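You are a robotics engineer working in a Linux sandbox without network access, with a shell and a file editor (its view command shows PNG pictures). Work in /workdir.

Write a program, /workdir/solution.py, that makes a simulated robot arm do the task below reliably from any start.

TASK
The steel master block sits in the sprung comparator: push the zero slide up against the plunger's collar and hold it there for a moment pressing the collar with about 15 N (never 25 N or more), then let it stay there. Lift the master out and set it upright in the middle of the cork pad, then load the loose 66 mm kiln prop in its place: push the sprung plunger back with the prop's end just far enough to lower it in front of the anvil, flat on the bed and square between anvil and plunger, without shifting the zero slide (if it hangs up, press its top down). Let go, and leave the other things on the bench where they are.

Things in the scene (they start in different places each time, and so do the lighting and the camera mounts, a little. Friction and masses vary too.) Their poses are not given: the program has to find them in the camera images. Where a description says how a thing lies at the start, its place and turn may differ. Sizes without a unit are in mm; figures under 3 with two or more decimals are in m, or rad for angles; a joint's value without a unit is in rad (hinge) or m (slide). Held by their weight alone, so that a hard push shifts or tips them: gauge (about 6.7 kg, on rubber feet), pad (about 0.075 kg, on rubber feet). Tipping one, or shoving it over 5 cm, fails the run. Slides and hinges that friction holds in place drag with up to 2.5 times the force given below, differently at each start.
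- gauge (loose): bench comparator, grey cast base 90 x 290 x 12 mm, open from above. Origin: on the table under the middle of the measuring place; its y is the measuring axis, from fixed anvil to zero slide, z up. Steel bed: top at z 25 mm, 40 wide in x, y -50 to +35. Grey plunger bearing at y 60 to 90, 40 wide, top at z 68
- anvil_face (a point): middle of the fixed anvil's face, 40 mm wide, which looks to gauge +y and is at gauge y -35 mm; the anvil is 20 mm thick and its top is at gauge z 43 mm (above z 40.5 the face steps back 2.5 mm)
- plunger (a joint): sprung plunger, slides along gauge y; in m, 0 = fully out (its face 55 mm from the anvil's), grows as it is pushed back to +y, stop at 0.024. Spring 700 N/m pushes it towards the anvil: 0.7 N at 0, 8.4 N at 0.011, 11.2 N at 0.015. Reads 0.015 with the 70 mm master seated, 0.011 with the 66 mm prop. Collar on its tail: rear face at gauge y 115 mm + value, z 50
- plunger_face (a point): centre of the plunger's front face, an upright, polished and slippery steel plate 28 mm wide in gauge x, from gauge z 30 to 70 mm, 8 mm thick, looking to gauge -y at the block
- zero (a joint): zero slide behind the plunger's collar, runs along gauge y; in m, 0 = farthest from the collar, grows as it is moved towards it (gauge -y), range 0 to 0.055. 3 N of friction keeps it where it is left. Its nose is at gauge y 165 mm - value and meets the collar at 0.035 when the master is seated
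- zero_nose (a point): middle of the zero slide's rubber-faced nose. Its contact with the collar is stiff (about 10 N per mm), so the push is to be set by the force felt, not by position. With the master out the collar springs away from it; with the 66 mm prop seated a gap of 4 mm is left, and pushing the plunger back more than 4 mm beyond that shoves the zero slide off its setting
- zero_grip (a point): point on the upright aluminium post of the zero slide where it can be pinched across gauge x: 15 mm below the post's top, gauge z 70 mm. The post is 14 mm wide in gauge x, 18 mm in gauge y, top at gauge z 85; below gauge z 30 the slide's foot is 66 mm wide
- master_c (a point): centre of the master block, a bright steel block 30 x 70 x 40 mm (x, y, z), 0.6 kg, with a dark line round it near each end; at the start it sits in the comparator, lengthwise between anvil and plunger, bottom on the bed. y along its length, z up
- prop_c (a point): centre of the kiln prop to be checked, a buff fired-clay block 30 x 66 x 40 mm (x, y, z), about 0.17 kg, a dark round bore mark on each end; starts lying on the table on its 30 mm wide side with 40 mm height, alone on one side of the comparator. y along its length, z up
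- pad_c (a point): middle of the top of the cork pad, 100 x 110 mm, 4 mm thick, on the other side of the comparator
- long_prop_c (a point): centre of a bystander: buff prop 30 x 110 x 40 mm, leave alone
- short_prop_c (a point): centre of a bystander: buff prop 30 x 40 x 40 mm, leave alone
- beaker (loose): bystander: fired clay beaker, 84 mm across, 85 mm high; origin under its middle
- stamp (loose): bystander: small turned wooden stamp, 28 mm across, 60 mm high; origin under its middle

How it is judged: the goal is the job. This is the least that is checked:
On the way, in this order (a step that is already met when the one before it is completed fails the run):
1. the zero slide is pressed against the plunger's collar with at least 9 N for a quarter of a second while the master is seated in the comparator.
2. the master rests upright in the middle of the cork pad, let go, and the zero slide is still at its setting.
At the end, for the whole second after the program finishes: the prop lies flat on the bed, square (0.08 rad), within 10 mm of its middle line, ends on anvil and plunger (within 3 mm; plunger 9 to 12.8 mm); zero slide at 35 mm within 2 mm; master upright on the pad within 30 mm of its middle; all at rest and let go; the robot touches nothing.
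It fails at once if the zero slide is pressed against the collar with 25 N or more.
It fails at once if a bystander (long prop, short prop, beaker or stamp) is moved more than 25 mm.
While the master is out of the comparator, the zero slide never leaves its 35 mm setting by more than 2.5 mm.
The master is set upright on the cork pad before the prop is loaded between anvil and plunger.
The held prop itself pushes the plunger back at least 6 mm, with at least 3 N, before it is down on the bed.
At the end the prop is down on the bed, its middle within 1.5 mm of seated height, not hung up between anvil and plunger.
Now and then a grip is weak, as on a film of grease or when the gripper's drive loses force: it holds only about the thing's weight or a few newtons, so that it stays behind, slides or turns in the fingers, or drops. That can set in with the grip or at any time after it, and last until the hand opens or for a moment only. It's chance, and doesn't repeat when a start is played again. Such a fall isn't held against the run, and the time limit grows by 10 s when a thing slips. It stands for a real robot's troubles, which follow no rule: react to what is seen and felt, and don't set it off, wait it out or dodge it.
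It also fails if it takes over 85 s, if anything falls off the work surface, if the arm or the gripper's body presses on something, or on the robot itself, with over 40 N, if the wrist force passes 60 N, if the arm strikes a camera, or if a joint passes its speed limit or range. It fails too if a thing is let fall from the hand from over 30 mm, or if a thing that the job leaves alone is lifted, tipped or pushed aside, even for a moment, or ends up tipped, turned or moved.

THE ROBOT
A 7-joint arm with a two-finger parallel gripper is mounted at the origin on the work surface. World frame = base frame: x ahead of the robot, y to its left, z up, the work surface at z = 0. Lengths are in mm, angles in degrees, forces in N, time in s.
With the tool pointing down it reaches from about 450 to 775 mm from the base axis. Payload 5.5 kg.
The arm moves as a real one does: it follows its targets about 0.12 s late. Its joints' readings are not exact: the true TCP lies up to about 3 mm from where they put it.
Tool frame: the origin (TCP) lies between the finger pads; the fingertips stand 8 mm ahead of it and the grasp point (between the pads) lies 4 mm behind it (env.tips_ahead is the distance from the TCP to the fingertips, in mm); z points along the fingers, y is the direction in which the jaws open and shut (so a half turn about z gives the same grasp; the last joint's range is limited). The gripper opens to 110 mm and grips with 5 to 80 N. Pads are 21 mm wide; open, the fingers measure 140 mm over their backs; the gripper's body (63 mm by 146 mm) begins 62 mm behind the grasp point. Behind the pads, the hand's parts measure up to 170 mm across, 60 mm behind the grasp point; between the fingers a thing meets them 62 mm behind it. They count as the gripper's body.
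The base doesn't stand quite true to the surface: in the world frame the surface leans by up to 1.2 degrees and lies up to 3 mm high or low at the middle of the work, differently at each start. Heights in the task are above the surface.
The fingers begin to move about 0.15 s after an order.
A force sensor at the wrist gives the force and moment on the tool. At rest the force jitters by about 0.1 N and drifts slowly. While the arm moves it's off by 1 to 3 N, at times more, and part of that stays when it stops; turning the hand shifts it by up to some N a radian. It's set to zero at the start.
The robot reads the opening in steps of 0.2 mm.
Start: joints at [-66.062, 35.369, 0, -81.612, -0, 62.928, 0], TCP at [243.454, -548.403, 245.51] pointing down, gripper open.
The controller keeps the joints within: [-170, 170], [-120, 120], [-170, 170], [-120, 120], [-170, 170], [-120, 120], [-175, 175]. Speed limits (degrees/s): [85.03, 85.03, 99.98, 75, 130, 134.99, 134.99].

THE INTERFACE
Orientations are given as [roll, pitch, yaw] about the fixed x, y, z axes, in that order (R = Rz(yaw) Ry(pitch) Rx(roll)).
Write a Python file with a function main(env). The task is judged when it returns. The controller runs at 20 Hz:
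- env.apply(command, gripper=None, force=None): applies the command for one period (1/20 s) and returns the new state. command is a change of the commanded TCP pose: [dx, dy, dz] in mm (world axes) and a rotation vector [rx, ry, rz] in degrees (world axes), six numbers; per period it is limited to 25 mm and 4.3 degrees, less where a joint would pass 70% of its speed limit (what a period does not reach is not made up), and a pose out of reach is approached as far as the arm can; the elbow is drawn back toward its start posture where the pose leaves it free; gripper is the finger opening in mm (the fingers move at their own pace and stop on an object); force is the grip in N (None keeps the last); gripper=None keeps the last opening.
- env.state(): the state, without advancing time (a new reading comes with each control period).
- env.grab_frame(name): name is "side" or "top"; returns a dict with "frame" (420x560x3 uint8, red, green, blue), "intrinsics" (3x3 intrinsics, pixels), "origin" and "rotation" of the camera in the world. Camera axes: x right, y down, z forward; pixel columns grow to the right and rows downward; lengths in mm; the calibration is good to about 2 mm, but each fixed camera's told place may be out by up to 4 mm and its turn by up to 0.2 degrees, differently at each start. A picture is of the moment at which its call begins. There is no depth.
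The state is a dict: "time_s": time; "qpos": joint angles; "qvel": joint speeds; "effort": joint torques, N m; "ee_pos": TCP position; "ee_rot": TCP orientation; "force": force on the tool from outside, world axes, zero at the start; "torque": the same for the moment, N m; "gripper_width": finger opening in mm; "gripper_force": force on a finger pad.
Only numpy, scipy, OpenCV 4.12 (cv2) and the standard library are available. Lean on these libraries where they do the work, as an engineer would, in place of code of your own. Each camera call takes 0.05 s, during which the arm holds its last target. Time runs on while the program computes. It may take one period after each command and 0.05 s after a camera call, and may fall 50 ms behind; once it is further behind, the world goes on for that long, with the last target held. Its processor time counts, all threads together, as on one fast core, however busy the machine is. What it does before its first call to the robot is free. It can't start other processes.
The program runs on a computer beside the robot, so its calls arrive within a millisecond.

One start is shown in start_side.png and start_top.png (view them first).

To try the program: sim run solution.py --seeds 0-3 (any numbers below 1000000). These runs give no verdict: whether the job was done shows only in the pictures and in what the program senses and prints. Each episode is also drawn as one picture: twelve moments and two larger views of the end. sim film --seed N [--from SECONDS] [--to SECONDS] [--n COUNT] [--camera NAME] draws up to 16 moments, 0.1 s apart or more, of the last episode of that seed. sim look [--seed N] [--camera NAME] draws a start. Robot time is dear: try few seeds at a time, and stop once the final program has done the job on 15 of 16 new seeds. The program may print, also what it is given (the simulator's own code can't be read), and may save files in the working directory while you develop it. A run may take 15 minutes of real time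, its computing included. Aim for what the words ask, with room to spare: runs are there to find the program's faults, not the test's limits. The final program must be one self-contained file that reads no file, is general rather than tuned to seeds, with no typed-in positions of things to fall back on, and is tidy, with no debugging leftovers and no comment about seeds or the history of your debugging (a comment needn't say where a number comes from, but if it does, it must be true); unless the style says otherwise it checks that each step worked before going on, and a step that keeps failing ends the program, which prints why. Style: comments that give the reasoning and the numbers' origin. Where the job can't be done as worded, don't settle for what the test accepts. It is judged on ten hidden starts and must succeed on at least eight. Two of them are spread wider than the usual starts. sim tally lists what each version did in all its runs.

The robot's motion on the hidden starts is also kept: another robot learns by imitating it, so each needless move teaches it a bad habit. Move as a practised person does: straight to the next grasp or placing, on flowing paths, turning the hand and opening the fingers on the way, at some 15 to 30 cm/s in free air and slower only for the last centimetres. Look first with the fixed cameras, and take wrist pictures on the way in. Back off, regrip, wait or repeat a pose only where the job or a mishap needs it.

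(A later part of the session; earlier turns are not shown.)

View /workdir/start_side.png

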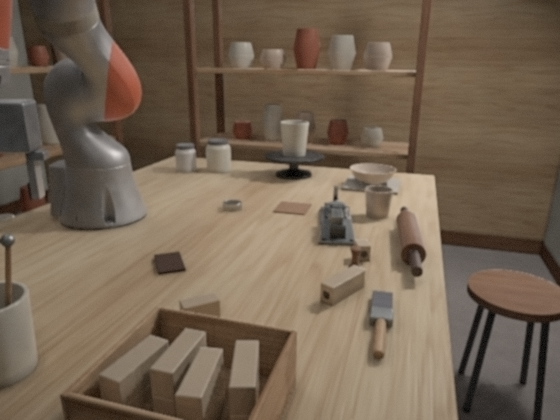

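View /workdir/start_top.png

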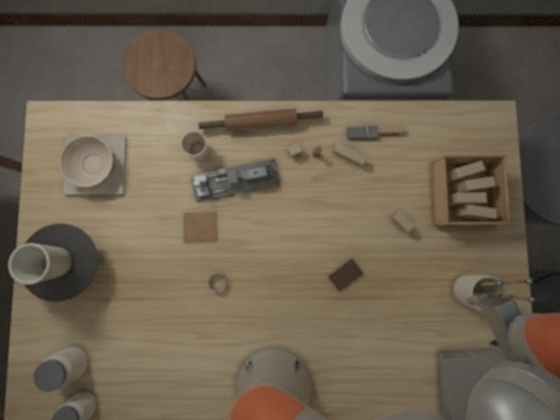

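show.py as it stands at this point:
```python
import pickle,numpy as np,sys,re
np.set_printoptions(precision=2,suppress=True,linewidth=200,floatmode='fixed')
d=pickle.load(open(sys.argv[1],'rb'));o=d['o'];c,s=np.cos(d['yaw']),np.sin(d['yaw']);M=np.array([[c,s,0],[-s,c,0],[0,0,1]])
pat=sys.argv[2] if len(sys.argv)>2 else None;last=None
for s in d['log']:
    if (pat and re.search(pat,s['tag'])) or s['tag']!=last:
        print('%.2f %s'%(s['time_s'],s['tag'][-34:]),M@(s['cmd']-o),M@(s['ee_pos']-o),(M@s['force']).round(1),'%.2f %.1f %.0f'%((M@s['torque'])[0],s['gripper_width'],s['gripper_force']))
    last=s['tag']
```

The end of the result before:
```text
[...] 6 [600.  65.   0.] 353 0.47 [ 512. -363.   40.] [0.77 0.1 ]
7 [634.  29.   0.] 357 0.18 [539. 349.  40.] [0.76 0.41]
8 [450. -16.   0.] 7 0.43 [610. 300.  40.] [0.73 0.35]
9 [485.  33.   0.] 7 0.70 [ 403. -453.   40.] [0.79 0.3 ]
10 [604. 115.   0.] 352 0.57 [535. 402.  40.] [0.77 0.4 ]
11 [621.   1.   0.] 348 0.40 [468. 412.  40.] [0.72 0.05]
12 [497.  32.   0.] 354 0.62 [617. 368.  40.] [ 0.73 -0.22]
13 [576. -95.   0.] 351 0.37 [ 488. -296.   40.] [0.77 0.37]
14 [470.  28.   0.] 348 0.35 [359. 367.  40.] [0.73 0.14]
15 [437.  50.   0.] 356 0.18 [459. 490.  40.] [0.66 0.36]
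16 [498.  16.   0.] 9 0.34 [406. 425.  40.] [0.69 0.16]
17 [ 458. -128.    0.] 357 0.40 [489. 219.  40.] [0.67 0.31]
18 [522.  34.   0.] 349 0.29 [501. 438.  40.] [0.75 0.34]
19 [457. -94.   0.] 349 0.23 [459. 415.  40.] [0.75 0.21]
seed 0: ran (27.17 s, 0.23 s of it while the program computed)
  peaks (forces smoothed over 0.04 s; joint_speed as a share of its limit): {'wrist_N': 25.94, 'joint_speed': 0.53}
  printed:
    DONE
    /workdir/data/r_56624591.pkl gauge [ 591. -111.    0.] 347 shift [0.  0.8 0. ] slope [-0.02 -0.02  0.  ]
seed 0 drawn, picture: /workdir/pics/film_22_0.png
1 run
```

```bash
cd /workdir; python3 show.py data/r_56624591.pkl 'set_zero$|feel|lift_out|push_pl|lower_to|ease|release' | cut -c1-150
```

View /workdir/pics/film_22_0.png

```text
0.42 set_zero/follow [-242.79 -502.08  245.33] [-243.11 -503.12  245.50] [-0.20 -0.40  0.10] -0.02 110.6 0
3.73 set_zero/settle [ -0.00 219.71  76.00] [ -0.23 219.55  77.64] [ 2.00 -0.90 -1.30] -0.01 0.5 0
4.03 set_zero/follow [ -0.00 218.66  76.00] [ -0.01 219.68  76.00] [ 2.40 -0.30 -0.00] 0.00 0.5 0
5.08 set_zero [ -0.00 179.32  76.00] [  0.03 181.63  75.99] [ 3.50  2.50 -2.80] 0.77 0.5 2
5.12 set_zero [ -0.00 178.92  76.00] [  0.03 180.53  75.98] [ 2.80  2.60 -2.90] 0.77 0.5 2
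5.17 set_zero [ -0.00 178.53  76.00] [  0.04 179.84  75.98] [ 3.40  2.50 -2.80] 0.76 0.5 2
5.22 set_zero [  0.00 178.14  76.00] [  0.04 179.34  75.98] [ 3.80  3.00 -2.80] 0.77 0.5 2
5.28 set_zero [  0.00 177.75  76.00] [  0.03 178.91  75.97] [ 3.70  2.90 -2.90] 0.76 0.5 2
5.33 set_zero [  0.00 177.37  76.00] [  0.03 178.51  75.97] [ 3.90  3.20 -3.20] 0.77 0.5 2
5.38 set_zero [  0.00 177.00  76.00] [  0.04 178.11  75.97] [ 3.70  3.40 -3.00] 0.78 0.5 2
5.42 set_zero [  0.00 176.65  76.00] [  0.04 177.73  75.97] [ 3.80  3.10 -3.20] 0.78 0.5 2
5.47 set_zero [  0.00 176.29  76.00] [  0.05 177.36  75.97] [ 3.80  3.10 -3.10] 0.77 0.5 2
5.53 set_zero [  0.00 175.92  76.00] [  0.04 177.00  75.97] [ 4.00  2.90 -3.20] 0.77 0.5 2
5.58 set_zero [  0.00 175.56  76.00] [  0.04 176.64  75.97] [ 4.00  3.20 -3.50] 0.78 0.5 2
5.62 set_zero [  0.00 175.20  76.00] [  0.05 176.27  75.97] [ 3.90  3.40 -3.30] 0.79 0.5 2
5.67 set_zero [  0.00 174.83  76.00] [  0.04 175.92  75.96] [ 4.40  3.20 -3.30] 0.79 0.5 2
5.72 set_zero [  0.00 174.46  76.00] [  0.04 175.55  75.95] [ 4.40  3.00 -3.40] 0.78 0.5 2
5.78 set_zero [  0.00 174.09  76.00] [  0.05 175.19  75.96] [ 4.30  3.10 -3.40] 0.79 0.5 2
5.83 set_zero [  0.00 173.72  76.00] [  0.05 174.81  75.96] [ 4.30  3.10 -3.80] 0.78 0.5 2
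5.88 set_zero [  0.00 173.34  76.00] [  0.04 174.44  75.96] [ 4.40  3.00 -3.60] 0.79 0.5 2
5.92 set_zero [  0.00 172.96  76.00] [  0.05 174.07  75.95] [ 4.60  3.30 -3.60] 0.80 0.5 2
5.97 set_zero [  0.00 172.59  76.00] [  0.05 173.69  75.96] [ 4.40  3.20 -3.70] 0.79 0.5 2
6.03 set_zero [  0.00 172.22  76.00] [  0.05 173.31  75.95] [ 4.30  3.40 -3.60] 0.79 0.5 2
6.08 set_zero [  0.00 171.85  76.00] [  0.05 172.94  75.96] [ 4.30  3.30 -3.70] 0.79 0.5 2
6.12 set_zero [  0.00 171.48  76.00] [  0.05 172.57  75.95] [ 4.20  3.30 -3.70] 0.78 0.5 2
6.17 set_zero [ -0.00 171.11  76.00] [  0.05 172.21  75.95] [ 4.30  3.20 -3.80] 0.80 0.5 2
6.22 set_zero [ -0.00 170.74  76.00] [  0.05 171.83  75.96] [ 4.30  3.00 -4.20] 0.78 0.5 2
6.28 set_zero [ -0.00 170.36  76.00] [  0.06 171.48  75.96] [ 4.40  6.50 -4.20] 1.47 0.5 4
6.33 set_zero [  0.00 170.07  76.00] [  0.06 171.38  75.97] [ 4.50  9.10 -4.70] 2.01 0.5 5
6.38 set_zero [  0.00 169.84  76.00] [  0.05 171.30  75.99] [ 4.70 12.30 -5.50] 2.53 0.5 6
6.42 set_zero [ -0.00 169.69  76.00] [  0.05 171.21  76.00] [ 4.60 14.20 -5.90] 2.96 0.5 7
6.47 set_zero [  0.00 169.59  76.00] [  0.05 171.16  76.01] [ 4.60 16.10 -5.60] 3.27 0.5 8
6.53 set_zero [ -0.00 169.54  76.00] [  0.05 171.13  76.02] [ 4.70 16.80 -6.30] 3.47 0.5 9
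6.58 set_zero [ -0.00 169.51  76.00] [  0.05 171.09  76.02] [ 4.80 17.40 -6.30] 3.59 0.5 9
6.62 set_zero [ -0.00 169.49  76.00] [  0.05 171.08  76.03] [ 4.70 17.70 -6.20] 3.65 0.5 9
6.67 set_zero [ -0.00 169.48  76.00] [  0.05 171.06  76.03] [ 4.90 17.90 -6.20] 3.68 0.5 9
6.72 set_zero [  0.00 169.47  76.00] [  0.05 171.04  76.03] [ 5.30 17.90 -6.30] 3.70 0.5 9
6.78 set_zero [  0.00 169.47  76.00] [  0.05 171.03  76.03] [ 5.10 17.80 -6.30] 3.68 0.5 9
6.83 set_zero [  0.00 169.46  76.00] [  0.06 171.01  76.03] [ 5.20 18.00 -6.40] 3.66 0.5 9
6.88 set_zero [  0.00 169.45  76.00] [  0.06 171.02  76.03] [ 5.10 17.70 -6.50] 3.67 0.5 9
6.92 set_zero [  0.00 169.44  76.00] [  0.05 171.01  76.03] [ 5.00 18.10 -6.60] 3.68 0.5 9
6.97 set_zero [  0.00 169.44  76.00] [  0.06 171.00  76.03] [ 5.10 18.10 -6.50] 3.71 0.5 9
7.03 set_zero [  0.00 169.44  76.00] [  0.05 171.01  76.03] [ 5.20 18.10 -6.60] 3.72 0.5 9
7.08 set_zero/follow [  0.01 170.54  76.01] [  0.04 171.06  76.03] [ 5.10 17.30 -6.40] 3.56 0.5 9
7.28 move_master/reach/follow [  0.05 174.01  77.19] [  0.02 173.26  76.05] [ 2.60 -0.10 -0.80] 0.02 0.5 0
8.82 move_master/settle [ 0.00  0.00 46.00] [-0.18 -0.00 47.46] [ 2.30 -0.50 -1.60] -0.02 54.0 0
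9.07 move_master/feel_middle_line [ 0.00  0.00 46.00] [-0.01 -0.00 46.01] [ 2.40 -0.70  0.10] -0.02 54.0 0
9.12 move_master/feel_middle_line [ 0.00  0.00 46.00] [-0.00  0.00 46.01] [ 2.30 -0.60  0.30] -0.02 54.0 0
9.18 move_master/feel_middle_line [ 0.00  0.00 46.00] [-0.01 -0.01 46.00] [ 2.30 -0.80  0.20] -0.02 54.0 0
9.22 move_master/feel_middle_line [ 0.00  0.00 46.00] [-0.00 -0.01 46.00] [ 2.40 -0.90 -0.10] -0.02 52.3 0
9.28 move_master/feel_middle_line [ 0.00  0.00 46.00] [-0.00  0.00 46.00] [ 2.30 -0.50  0.20] -0.03 50.1 0
9.32 move_master/feel_middle_line [ 0.00  0.00 46.00] [ 0.00  0.01 46.00] [ 2.30 -0.70  0.10] -0.02 47.7 0
9.38 move_master/feel_middle_line [ 0.00  0.00 46.00] [-0.00 -0.00 46.00] [ 2.50 -0.60  0.10] -0.01 45.3 0
9.43 move_master/feel_middle_line [ 0.00  0.00 46.00] [-0.01 -0.01 46.00] [ 2.40 -0.70  0.10] -0.02 42.8 0
9.47 move_master/feel_middle_line [ 0.00  0.00 46.00] [-0.00 -0.00 46.00] [ 2.50 -0.60  0.10] -0.02 40.4 0
9.53 move_master/feel_middle_line [ 0.00  0.00 46.00] [-0.00  0.00 46.00] [ 2.50 -0.70  0.00] -0.02 37.8 0
9.57 move_master/feel_middle_line [ 0.00  0.00 46.00] [-0.01 -0.01 46.00] [ 2.40 -0.70  0.00] -0.01 35.3 0
9.62 move_master/feel_middle_line [ 0.00  0.00 46.00] [-0.01 -0.00 46.00] [ 2.40 -0.60  0.30] -0.02 32.9 0
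9.68 move_master/feel_middle_line [ 0.00  0.00 46.00] [ 0.36  0.01 46.08] [ 8.50 -1.10 -2.40] -0.00 30.5 3
9.72 move_master/close [ 0.00  0.00 46.00] [ 0.39  0.00 46.08] [ 7.30 -0.90 -2.40] 0.02 29.8 40
9.93 move_master/lift_out/follow [ 0.00  0.00 47.15] [ 0.35  0.01 46.11] [ 7.90 -0.80 -4.90] -0.00 29.8 40
9.97 move_master/lift_out/follow [ 0.00  0.00 50.27] [ 0.20  0.00 46.43] [  5.50  -1.10 -11.00] -0.03 29.8 40
10.03 move_master/lift_out/follow [ 0.00  0.00 53.77] [-0.17 -0.02 47.71] [  3.30  -0.50 -12.50] -0.06 29.8 40
10.07 move_master/lift_out/follow [ 0.00  0.00 57.27] [-0.34 -0.03 50.14] [  2.90  -0.40 -11.20] -0.03 29.8 40
10.12 move_master/lift_out/follow [ 0.00 -0.00 60.77] [-0.40 -0.06 53.17] [  2.50  -1.00 -11.80] -0.19 29.8 40
10.18 move_master/lift_out/follow [ 0.00 -0.00 64.27] [-0.39 -0.10 56.51] [  2.30  -1.80 -10.70] -0.31 29.8 40
10.22 move_master/lift_out/follow [ 0.00  0.00 67.77] [-0.36 -0.15 59.96] [  1.60  -2.60 -10.20] -0.44 29.8 40
10.28 move_master/lift_out/follow [ 0.00  0.00 71.27] [-0.34 -0.22 63.45] [ 2.10 -5.50 -9.70] -0.94 29.8 40
10.32 move_master/lift_out/follow [ 0.00  0.00 74.77] [-0.30 -0.64 66.98] [  2.70 -11.50  -8.30] -2.27 29.8 40
10.38 move_master/set_down/carry/follow [ 0.00 -2.50 77.41] [-0.26 -0.91 70.47] [  2.50 -10.20  -8.00] -2.10 29.8 40
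12.97 ter/set_down/carry/stop_on_contact [ -89.28 -211.66   25.25] [ -89.41 -211.48   25.12] [-6.00  4.70 29.70] 0.79 30.0 18
13.03 move_master/set_down/release [ -89.28 -211.66   25.25] [ -89.44 -211.48   25.22] [-3.90  3.40 17.20] 0.62 30.0 18
13.07 move_master/set_down/release [ -89.28 -211.66   25.25] [ -89.45 -211.47   25.28] [-2.20  3.00 10.10] 0.52 30.0 18
13.12 move_master/set_down/release [ -89.28 -211.66   25.25] [ -89.46 -211.46   25.30] [-1.60  2.70  8.30] 0.47 30.0 18
13.18 move_master/set_down/release [ -89.28 -211.66   25.25] [ -89.30 -211.61   25.27] [ 2.40 -0.70  0.10] -0.02 39.0 0
13.22 move_master/set_down/release [ -89.28 -211.66   25.25] [ -89.28 -211.66   25.26] [ 2.50 -0.90  0.10] -0.01 48.9 0
13.28 move_prop/reach/follow [ -89.28 -211.66   26.40] [ -89.28 -211.66   25.29] [ 2.50 -0.70 -0.60] -0.01 52.3 0
16.73 move_prop/close [-35.12 389.95  26.82] [-35.29 389.84  29.05] [ 1.40  0.30 -1.70] 0.01 54.0 0
17.02 move_prop/load/carry/follow [-35.12 389.95  27.97] [-35.15 389.94  26.89] [ 1.80 -0.20 -1.30] 0.02 29.8 40
19.57 move_prop/load/settle [ -0.00 -24.00  80.00] [ -0.20 -23.98  81.42] [ 2.70 -0.50 -2.60] 0.01 29.8 40
19.82 move_prop/load/push_plunger [  0.00 -22.75  80.00] [ -0.07 -23.97  79.95] [ 2.30 -1.00 -1.40] -0.03 29.8 40
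19.88 move_prop/load/push_plunger [  0.00 -21.50  80.00] [ -0.06 -23.51  79.95] [ 2.10 -1.40 -1.60] -0.04 29.8 32
19.93 move_prop/load/push_plunger [  0.00 -20.25  80.00] [ -0.06 -22.69  79.94] [ 2.50 -1.00 -1.30] -0.02 29.8 31
19.98 move_prop/load/push_plunger [  0.00 -19.00  80.00] [ -0.06 -21.59  79.94] [ 2.50 -1.10 -1.60] -0.01 29.8 31
20.02 move_prop/load/push_plunger [  0.00 -17.75  80.00] [ -0.06 -20.38  79.94] [ 2.40 -0.70 -1.60] -0.00 29.8 31
20.07 move_prop/load/push_plunger [  0.00 -16.50  80.00] [ -0.06 -19.15  79.94] [ 2.60 -0.40 -1.80] -0.00 29.8 31
20.12 move_prop/load/push_plunger [  0.00 -15.25  80.00] [ -0.06 -17.91  79.94] [ 2.40 -0.80 -1.50] -0.00 29.8 31
20.18 move_prop/load/push_plunger [  0.00 -14.00  80.00] [ -0.06 -16.67  79.94] [ 2.70 -0.90 -1.30] 0.00 29.8 31
20.23 move_prop/load/push_plunger [  0.00 -12.75  80.00] [ -0.06 -15.40  79.94] [ 2.10 -0.70 -1.80] -0.01 29.8 31
20.27 move_prop/load/push_plunger [  0.00 -11.50  80.00] [ -0.07 -14.17  79.94] [ 2.60 -1.10 -1.70] -0.02 29.8 31
20.32 move_prop/load/push_plunger [  0.00 -10.25  80.00] [ -0.06 -12.93  79.94] [ 2.60 -1.90 -1.50] -0.26 29.8 31
20.38 move_prop/load/push_plunger [ 0.00 -9.00 80.00] [ -0.06 -11.76  79.95] [ 2.60 -2.90 -1.20] -0.40 29.8 31
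20.43 move_prop/load/push_plunger [ 0.00 -7.75 80.00] [ -0.05 -10.57  79.95] [ 2.60 -3.10 -1.30] -0.46 29.8 31
20.48 move_prop/load/push_plunger [ 0.00 -6.50 80.00] [-0.04 -9.35 79.96] [ 2.50 -3.10 -0.90] -0.47 29.8 31
20.52 move_prop/load/push_plunger [ 0.00 -5.25 80.00] [-0.05 -8.14 79.95] [ 2.60 -4.30 -1.10] -0.66 29.8 40
20.57 move_prop/load/push_plunger [ 0.00 -4.00 80.00] [-0.05 -6.95 79.96] [ 2.50 -4.80 -0.70] -0.81 29.8 40
20.62 move_prop/load/push_plunger [ 0.00 -2.82 80.00] [-0.05 -5.76 79.97] [ 2.20 -5.50 -0.80] -0.97 29.8 40
20.68 move_prop/load/push_plunger [ 0.00 -1.80 80.00] [-0.05 -4.61 79.97] [ 2.20 -6.30 -0.50] -1.11 29.8 40
20.73 move_prop/load/push_plunger [ 0.00 -0.93 80.00] [-0.05 -3.52 79.97] [ 1.60 -6.90 -0.30] -1.26 29.8 40
20.77 move_prop/load/push_plunger [ 0.00 -0.20 80.00] [-0.06 -2.56 79.97] [ 1.60 -7.90  0.20] -1.38 29.8 40
20.82 move_prop/load/push_plunger [ 0.00  0.32 80.00] [-0.07 -1.73 79.97] [ 1.50 -8.50  0.50] -1.49 29.8 40
20.88 move_prop/load/push_plunger [ 0.00  0.70 80.00] [-0.06 -1.04 79.98] [ 1.90 -8.90  0.70] -1.58 29.8 40
20.93 move_prop/load/push_plunger [ 0.00  1.01 80.00] [-0.06 -0.53 79.98] [ 1.40 -9.10  0.20] -1.65 29.8 40
20.98 move_prop/load/push_plunger [ 0.00  1.26 80.00] [-0.07 -0.12 79.98] [ 1.90 -9.40  0.20] -1.71 29.8 40
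21.02 move_prop/load/push_plunger [ 0.00  1.45 80.00] [-0.07  0.20 79.98] [ 1.40 -9.40  0.60] -1.75 29.8 40
21.07 move_prop/load/push_plunger [ 0.00  1.65 80.00] [-0.07  0.44 79.98] [ 1.70 -9.70  0.60] -1.78 29.8 40
21.12 move_prop/load/push_plunger [ 0.00  1.77 80.00] [-0.06  0.65 79.98] [  1.50 -10.00   0.60] -1.81 29.8 40
21.18 move_prop/load/push_plunger [ 0.00  1.85 80.00] [-0.07  0.82 79.98] [  1.40 -10.10   0.90] -1.84 29.8 40
21.23 move_prop/load/push_plunger [ 0.00  1.89 80.00] [-0.07  0.95 79.98] [  1.90 -10.20   0.80] -1.84 29.8 40
21.27 move_prop/load/lower_to_bed/follow [ 0.00  1.89 79.12] [-0.04  1.01 79.96] [  1.70 -10.00   1.20] -1.88 29.8 40
21.32 move_prop/load/lower_to_bed/follow [ 0.00  1.89 77.38] [ 0.02  1.03 79.66] [  2.40 -10.30   1.40] -1.87 29.8 40
21.38 move_prop/load/lower_to_bed/follow [ 0.00  1.89 75.63] [ 0.08  1.08 78.78] [  2.30 -10.30   1.70] -1.87 29.8 40
21.43 move_prop/load/lower_to_bed/follow [ 0.00  1.89 73.88] [ 0.08  1.09 77.41] [ 2.70 -9.80  1.10] -1.86 29.8 40
21.48 move_prop/load/lower_to_bed/follow [ 0.00  1.89 72.13] [ 0.06  1.09 75.80] [  2.40 -10.30   1.10] -1.85 29.8 40
21.52 move_prop/load/lower_to_bed/follow [ 0.00  1.89 70.38] [ 0.05  1.10 74.11] [ 2.10 -9.90  0.80] -1.84 29.8 40
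21.57 move_prop/load/lower_to_bed/follow [ 0.00  1.89 68.63] [ 0.04  1.09 72.37] [ 2.40 -9.90  0.80] -1.83 30.0 18
21.62 move_prop/load/lower_to_bed/follow [ 0.00  1.89 66.88] [ 0.03  1.10 70.63] [  2.70 -10.30   0.80] -1.81 30.0 18
21.68 move_prop/load/lower_to_bed/follow [ 0.00  1.89 65.13] [ 0.03  1.09 68.88] [  2.40 -10.30   0.70] -1.79 30.0 18
21.73 move_prop/load/lower_to_bed/follow [ 0.00  1.89 63.38] [ 0.03  1.10 67.14] [  2.60 -10.30   1.30] -1.80 30.0 18
21.77 move_prop/load/lower_to_bed/follow [ 0.00  1.89 61.63] [ 0.02  1.09 65.38] [  2.60 -10.00   0.90] -1.76 30.0 18
21.82 move_prop/load/lower_to_bed/follow [ 0.00  1.89 59.88] [ 0.03  1.09 63.63] [  3.10 -10.30   0.80] -1.75 30.0 18
21.88 move_prop/load/lower_to_bed/follow [ 0.00  1.89 58.13] [ 0.03  1.09 61.89] [  2.50 -10.80   0.90] -1.75 30.0 18
21.93 move_prop/load/lower_to_bed/follow [ 0.00  1.89 56.61] [ 0.03  1.09 60.14] [  2.60 -10.10   1.40] -1.73 30.0 18
21.98 move_prop/load/lower_to_bed/follow [ 0.00  1.89 55.90] [ 0.02  1.09 58.49] [  2.30 -10.40   0.80] -1.71 30.0 18
22.02 move_prop/load/lower_to_bed/follow [ 0.00  1.89 55.45] [-0.02  1.09 57.17] [  2.40 -10.30   0.50] -1.70 30.0 18
22.07 move_prop/load/lower_to_bed/follow [ 0.00  1.89 55.00] [-0.02  1.09 56.27] [  2.40 -10.60   0.80] -1.69 30.0 18
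22.12 move_prop/load/lower_to_bed/follow [ 0.00  1.89 54.55] [-0.01  1.09 55.64] [  2.40 -10.60   0.90] -1.69 30.0 18
22.18 move_prop/load/lower_to_bed/follow [ 0.00  1.89 54.10] [ 0.00  1.09 55.11] [  2.30 -10.50   1.00] -1.68 30.0 18
22.23 move_prop/load/lower_to_bed/follow [ 0.00  1.89 53.65] [ 0.01  1.10 54.64] [  2.40 -10.40   0.80] -1.68 30.0 18
22.27 move_prop/load/lower_to_bed/follow [ 0.00  1.89 53.20] [ 0.02  1.09 54.18] [  2.30 -10.50   0.90] -1.68 30.0 18
22.32 move_prop/load/lower_to_bed/follow [ 0.00  1.89 52.75] [ 0.02  1.09 53.73] [  2.50 -10.30   0.90] -1.67 30.0 18
22.38 move_prop/load/lower_to_bed/follow [ 0.00  1.89 52.30] [ 0.02  1.09 53.28] [  2.60 -10.00   0.70] -1.65 30.0 18
22.43 move_prop/load/lower_to_bed/follow [ 0.00  1.89 51.85] [ 0.01  1.09 52.82] [  2.70 -10.00   0.80] -1.65 30.0 18
22.48 move_prop/load/lower_to_bed/follow [ 0.00  1.89 51.40] [ 0.01  1.10 52.37] [  2.80 -10.20   0.50] -1.65 30.0 18
22.52 move_prop/load/lower_to_bed/follow [ 0.00  1.89 50.95] [ 0.01  1.11 51.91] [  2.50 -10.10   0.60] -1.64 30.0 18
22.57 move_prop/load/lower_to_bed/follow [ 0.00  1.89 50.50] [ 0.02  1.11 51.47] [  2.30 -10.00   0.80] -1.64 30.0 18
22.62 move_prop/load/lower_to_bed/follow [ 0.00  1.89 50.05] [ 0.01  1.11 51.02] [  2.50 -10.40   0.70] -1.64 30.0 18
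22.68 move_prop/load/lower_to_bed/follow [ 0.00  1.89 49.60] [ 0.01  1.12 50.56] [  2.60 -10.50   0.50] -1.63 30.0 18
22.73 move_prop/load/lower_to_bed/follow [ 0.00  1.89 49.15] [ 0.01  1.11 50.12] [  2.40 -10.30   0.50] -1.61 30.0 18
22.77 move_prop/load/lower_to_bed/follow [ 0.00  1.89 48.70] [ 0.01  1.12 49.66] [  2.60 -10.20   0.30] -1.61 30.0 18
22.82 move_prop/load/lower_to_bed/follow [ 0.00  1.89 48.25] [ 0.02  1.12 49.22] [ 2.50 -9.40  0.30] -1.61 30.0 18
22.88 move_prop/load/lower_to_bed/follow [ 0.00  1.89 47.80] [ 0.01  1.12 48.77] [ 2.40 -9.60  0.60] -1.61 30.0 18
22.93 move_prop/load/lower_to_bed/follow [ 0.00  1.89 47.35] [ 0.04  1.09 48.39] [  1.00 -11.40   7.60] -1.80 30.0 18
22.98 /load/lower_to_bed/stop_on_contact [ 0.00  1.89 48.39] [ 0.06  1.01 48.06] [  0.80 -12.20   8.20] -1.95 30.0 18
23.02 move_prop/load/lower_to_bed/press [ 0.00  1.89 48.36] [ 0.04  0.99 48.11] [  1.70 -11.00   2.80] -1.80 30.0 18
23.07 move_prop/load/lower_to_bed/press [ 0.00  1.89 48.28] [ 0.01  1.04 48.19] [  3.10 -10.70  -1.80] -1.78 30.0 18
23.12 move_prop/load/lower_to_bed/press [ 0.00  1.89 48.18] [-0.01  1.08 48.20] [  3.20 -10.60  -2.10] -1.78 30.0 18
23.18 move_prop/load/lower_to_bed/press [ 0.00  1.89 48.07] [-0.00  1.07 48.18] [  2.90 -10.60  -1.00] -1.75 30.0 18
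23.23 move_prop/load/lower_to_bed/press [ 0.00  1.89 47.96] [ 0.03  1.08 48.14] [  2.40 -10.30   1.10] -1.72 30.0 18
23.27 move_prop/load/lower_to_bed/press [ 0.00  1.89 47.88] [ 0.04  1.07 48.10] [  2.00 -10.70   3.20] -1.72 30.0 18
23.32 move_prop/load/lower_to_bed/press [ 0.00  1.89 47.81] [ 0.05  1.06 48.07] [  1.20 -11.10   5.50] -1.72 30.0 18
23.38 move_prop/load/lower_to_bed/press [ 0.00  1.89 47.76] [ 0.06  1.05 48.04] [  0.60 -11.10   7.50] -1.71 30.0 18
23.43 move_prop/load/lower_to_bed/press [ 0.00  1.89 47.72] [ 0.07  1.05 48.02] [  0.50 -11.40   9.20] -1.70 30.0 18
23.48 move_prop/load/lower_to_bed/press [ 0.00  1.89 47.69] [ 0.07  1.03 47.98] [  0.50 -12.00   8.40] -1.81 30.0 18
23.52 move_prop/load/lower_to_bed/press [ 0.00  1.89 47.66] [ 0.07  1.01 47.94] [  0.10 -11.70   9.20] -1.82 30.0 18
23.57 move_prop/load/lower_to_bed/press [ 0.00  1.89 47.64] [ 0.07  0.99 47.92] [ -0.20 -11.80  10.30] -1.82 30.0 18
23.62 move_prop/load/lower_to_bed/press [ 0.00  1.89 47.62] [ 0.07  0.99 47.92] [ -0.30 -12.10  10.80] -1.83 30.0 18
23.68 move_prop/load/lower_to_bed/press [ 0.00  1.89 47.68] [ 0.09  0.98 47.91] [ -0.50 -12.20  10.80] -1.82 30.0 18
23.73 move_prop/load/lower_to_bed/press [ 0.00  1.89 47.74] [ 0.08  0.96 47.92] [ -0.30 -12.20  10.10] -1.89 30.0 18
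23.77 move_prop/load/lower_to_bed/press [ 0.00  1.89 47.80] [ 0.07  0.97 47.94] [  0.00 -12.10   8.90] -1.91 30.0 18
23.82 move_prop/load/lower_to_bed/press [ 0.00  1.89 47.85] [ 0.05  0.95 47.95] [  0.40 -12.10   7.70] -1.93 30.0 18
23.88 move_prop/load/lower_to_bed/press [ 0.00  1.89 47.88] [ 0.04  0.96 47.96] [  0.60 -12.20   7.00] -1.98 30.0 18
23.93 move_prop/load/lower_to_bed/press [ 0.00  1.89 47.92] [ 0.04  0.97 47.98] [  1.10 -11.90   5.00] -1.91 30.0 18
23.98 move_prop/load/lower_to_bed/press [ 0.00  1.89 47.94] [ 0.03  0.99 47.99] [  1.20 -11.70   4.10] -1.87 30.0 18
24.02 e_prop/load/ease_onto_anvil/follow [ 0.00  1.74 47.94] [ 0.03  0.99 48.00] [  1.50 -11.30   3.50] -1.85 30.0 18
24.07 e_prop/load/ease_onto_anvil/follow [ 0.00  1.59 47.94] [ 0.03  0.98 48.01] [  1.80 -10.30   2.80] -1.70 30.0 18
24.12 e_prop/load/ease_onto_anvil/follow [ 0.00  1.44 47.94] [ 0.03  0.95 48.00] [ 1.90 -9.50  2.50] -1.45 30.0 18
24.18 e_prop/load/ease_onto_anvil/follow [ 0.00  1.29 47.94] [ 0.03  0.91 48.00] [ 1.70 -8.40  2.70] -1.28 30.0 18
24.23 e_prop/load/ease_onto_anvil/follow [ 0.00  1.14 47.94] [ 0.03  0.81 48.00] [ 2.10 -8.40  2.90] -1.29 30.0 18
24.27 e_prop/load/ease_onto_anvil/follow [ 0.00  0.84 47.94] [ 0.04  0.67 48.00] [ 2.10 -8.40  2.40] -1.24 30.0 18
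24.32 e_prop/load/ease_onto_anvil/follow [ 0.00  0.54 47.94] [ 0.04  0.49 47.99] [ 2.10 -8.30  2.70] -1.25 30.0 18
24.38 e_prop/load/ease_onto_anvil/follow [ 0.00  0.24 47.94] [ 0.04  0.24 48.00] [ 2.10 -8.10  2.10] -1.23 30.0 18
24.43 e_prop/load/ease_onto_anvil/follow [ 0.00 -0.06 47.94] [ 0.04 -0.03 47.99] [ 2.30 -8.10  2.40] -1.21 30.0 18
24.48 e_prop/load/ease_onto_anvil/follow [ 0.00 -0.36 47.94] [ 0.05 -0.31 47.99] [ 2.10 -7.90  2.00] -1.17 30.0 18
24.52 e_prop/load/ease_onto_anvil/follow [ 0.00 -0.66 47.94] [ 0.05 -0.44 47.99] [ 2.40 -3.50  1.50] -0.31 30.0 18
24.57 e_prop/load/ease_onto_anvil/follow [ 0.00 -0.96 47.94] [ 0.05 -0.50 47.98] [ 2.60 -0.40  1.30] 0.26 30.0 18
24.62 move_prop/load/ease_onto_anvil [ 0.05 -0.50 47.94] [ 0.06 -0.54 47.98] [2.90 1.70 1.20] 0.67 30.0 18
24.68 move_prop/load/release [ 0.05 -0.50 47.94] [ 0.06 -0.52 47.98] [2.50 0.30 1.70] 0.36 30.0 18
24.73 move_prop/load/release [ 0.05 -0.50 47.94] [ 0.06 -0.50 47.98] [ 1.50 -0.30  1.70] 0.24 30.0 18
24.77 move_prop/load/release [ 0.05 -0.50 47.94] [ 0.05 -0.49 47.98] [ 1.60 -0.40  2.00] 0.23 30.0 18
24.82 move_prop/load/release [ 0.05 -0.50 47.94] [ 0.05 -0.52 47.95] [ 2.30 -0.50 -0.00] -0.01 39.0 0
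24.88 move_prop/load/release [ 0.05 -0.50 47.94] [ 0.05 -0.51 47.94] [ 2.30 -0.60  0.00] -0.02 48.9 0
24.93 move_prop/load/follow [ 0.05 -0.50 49.09] [ 0.04 -0.51 47.96] [ 2.30 -0.50 -0.30] -0.01 52.3 0
25.57 move_prop/load/settle [  0.05  -0.50 130.00] [  0.28  -0.50 128.68] [ 2.70 -0.70  0.90] -0.01 54.0 0
```

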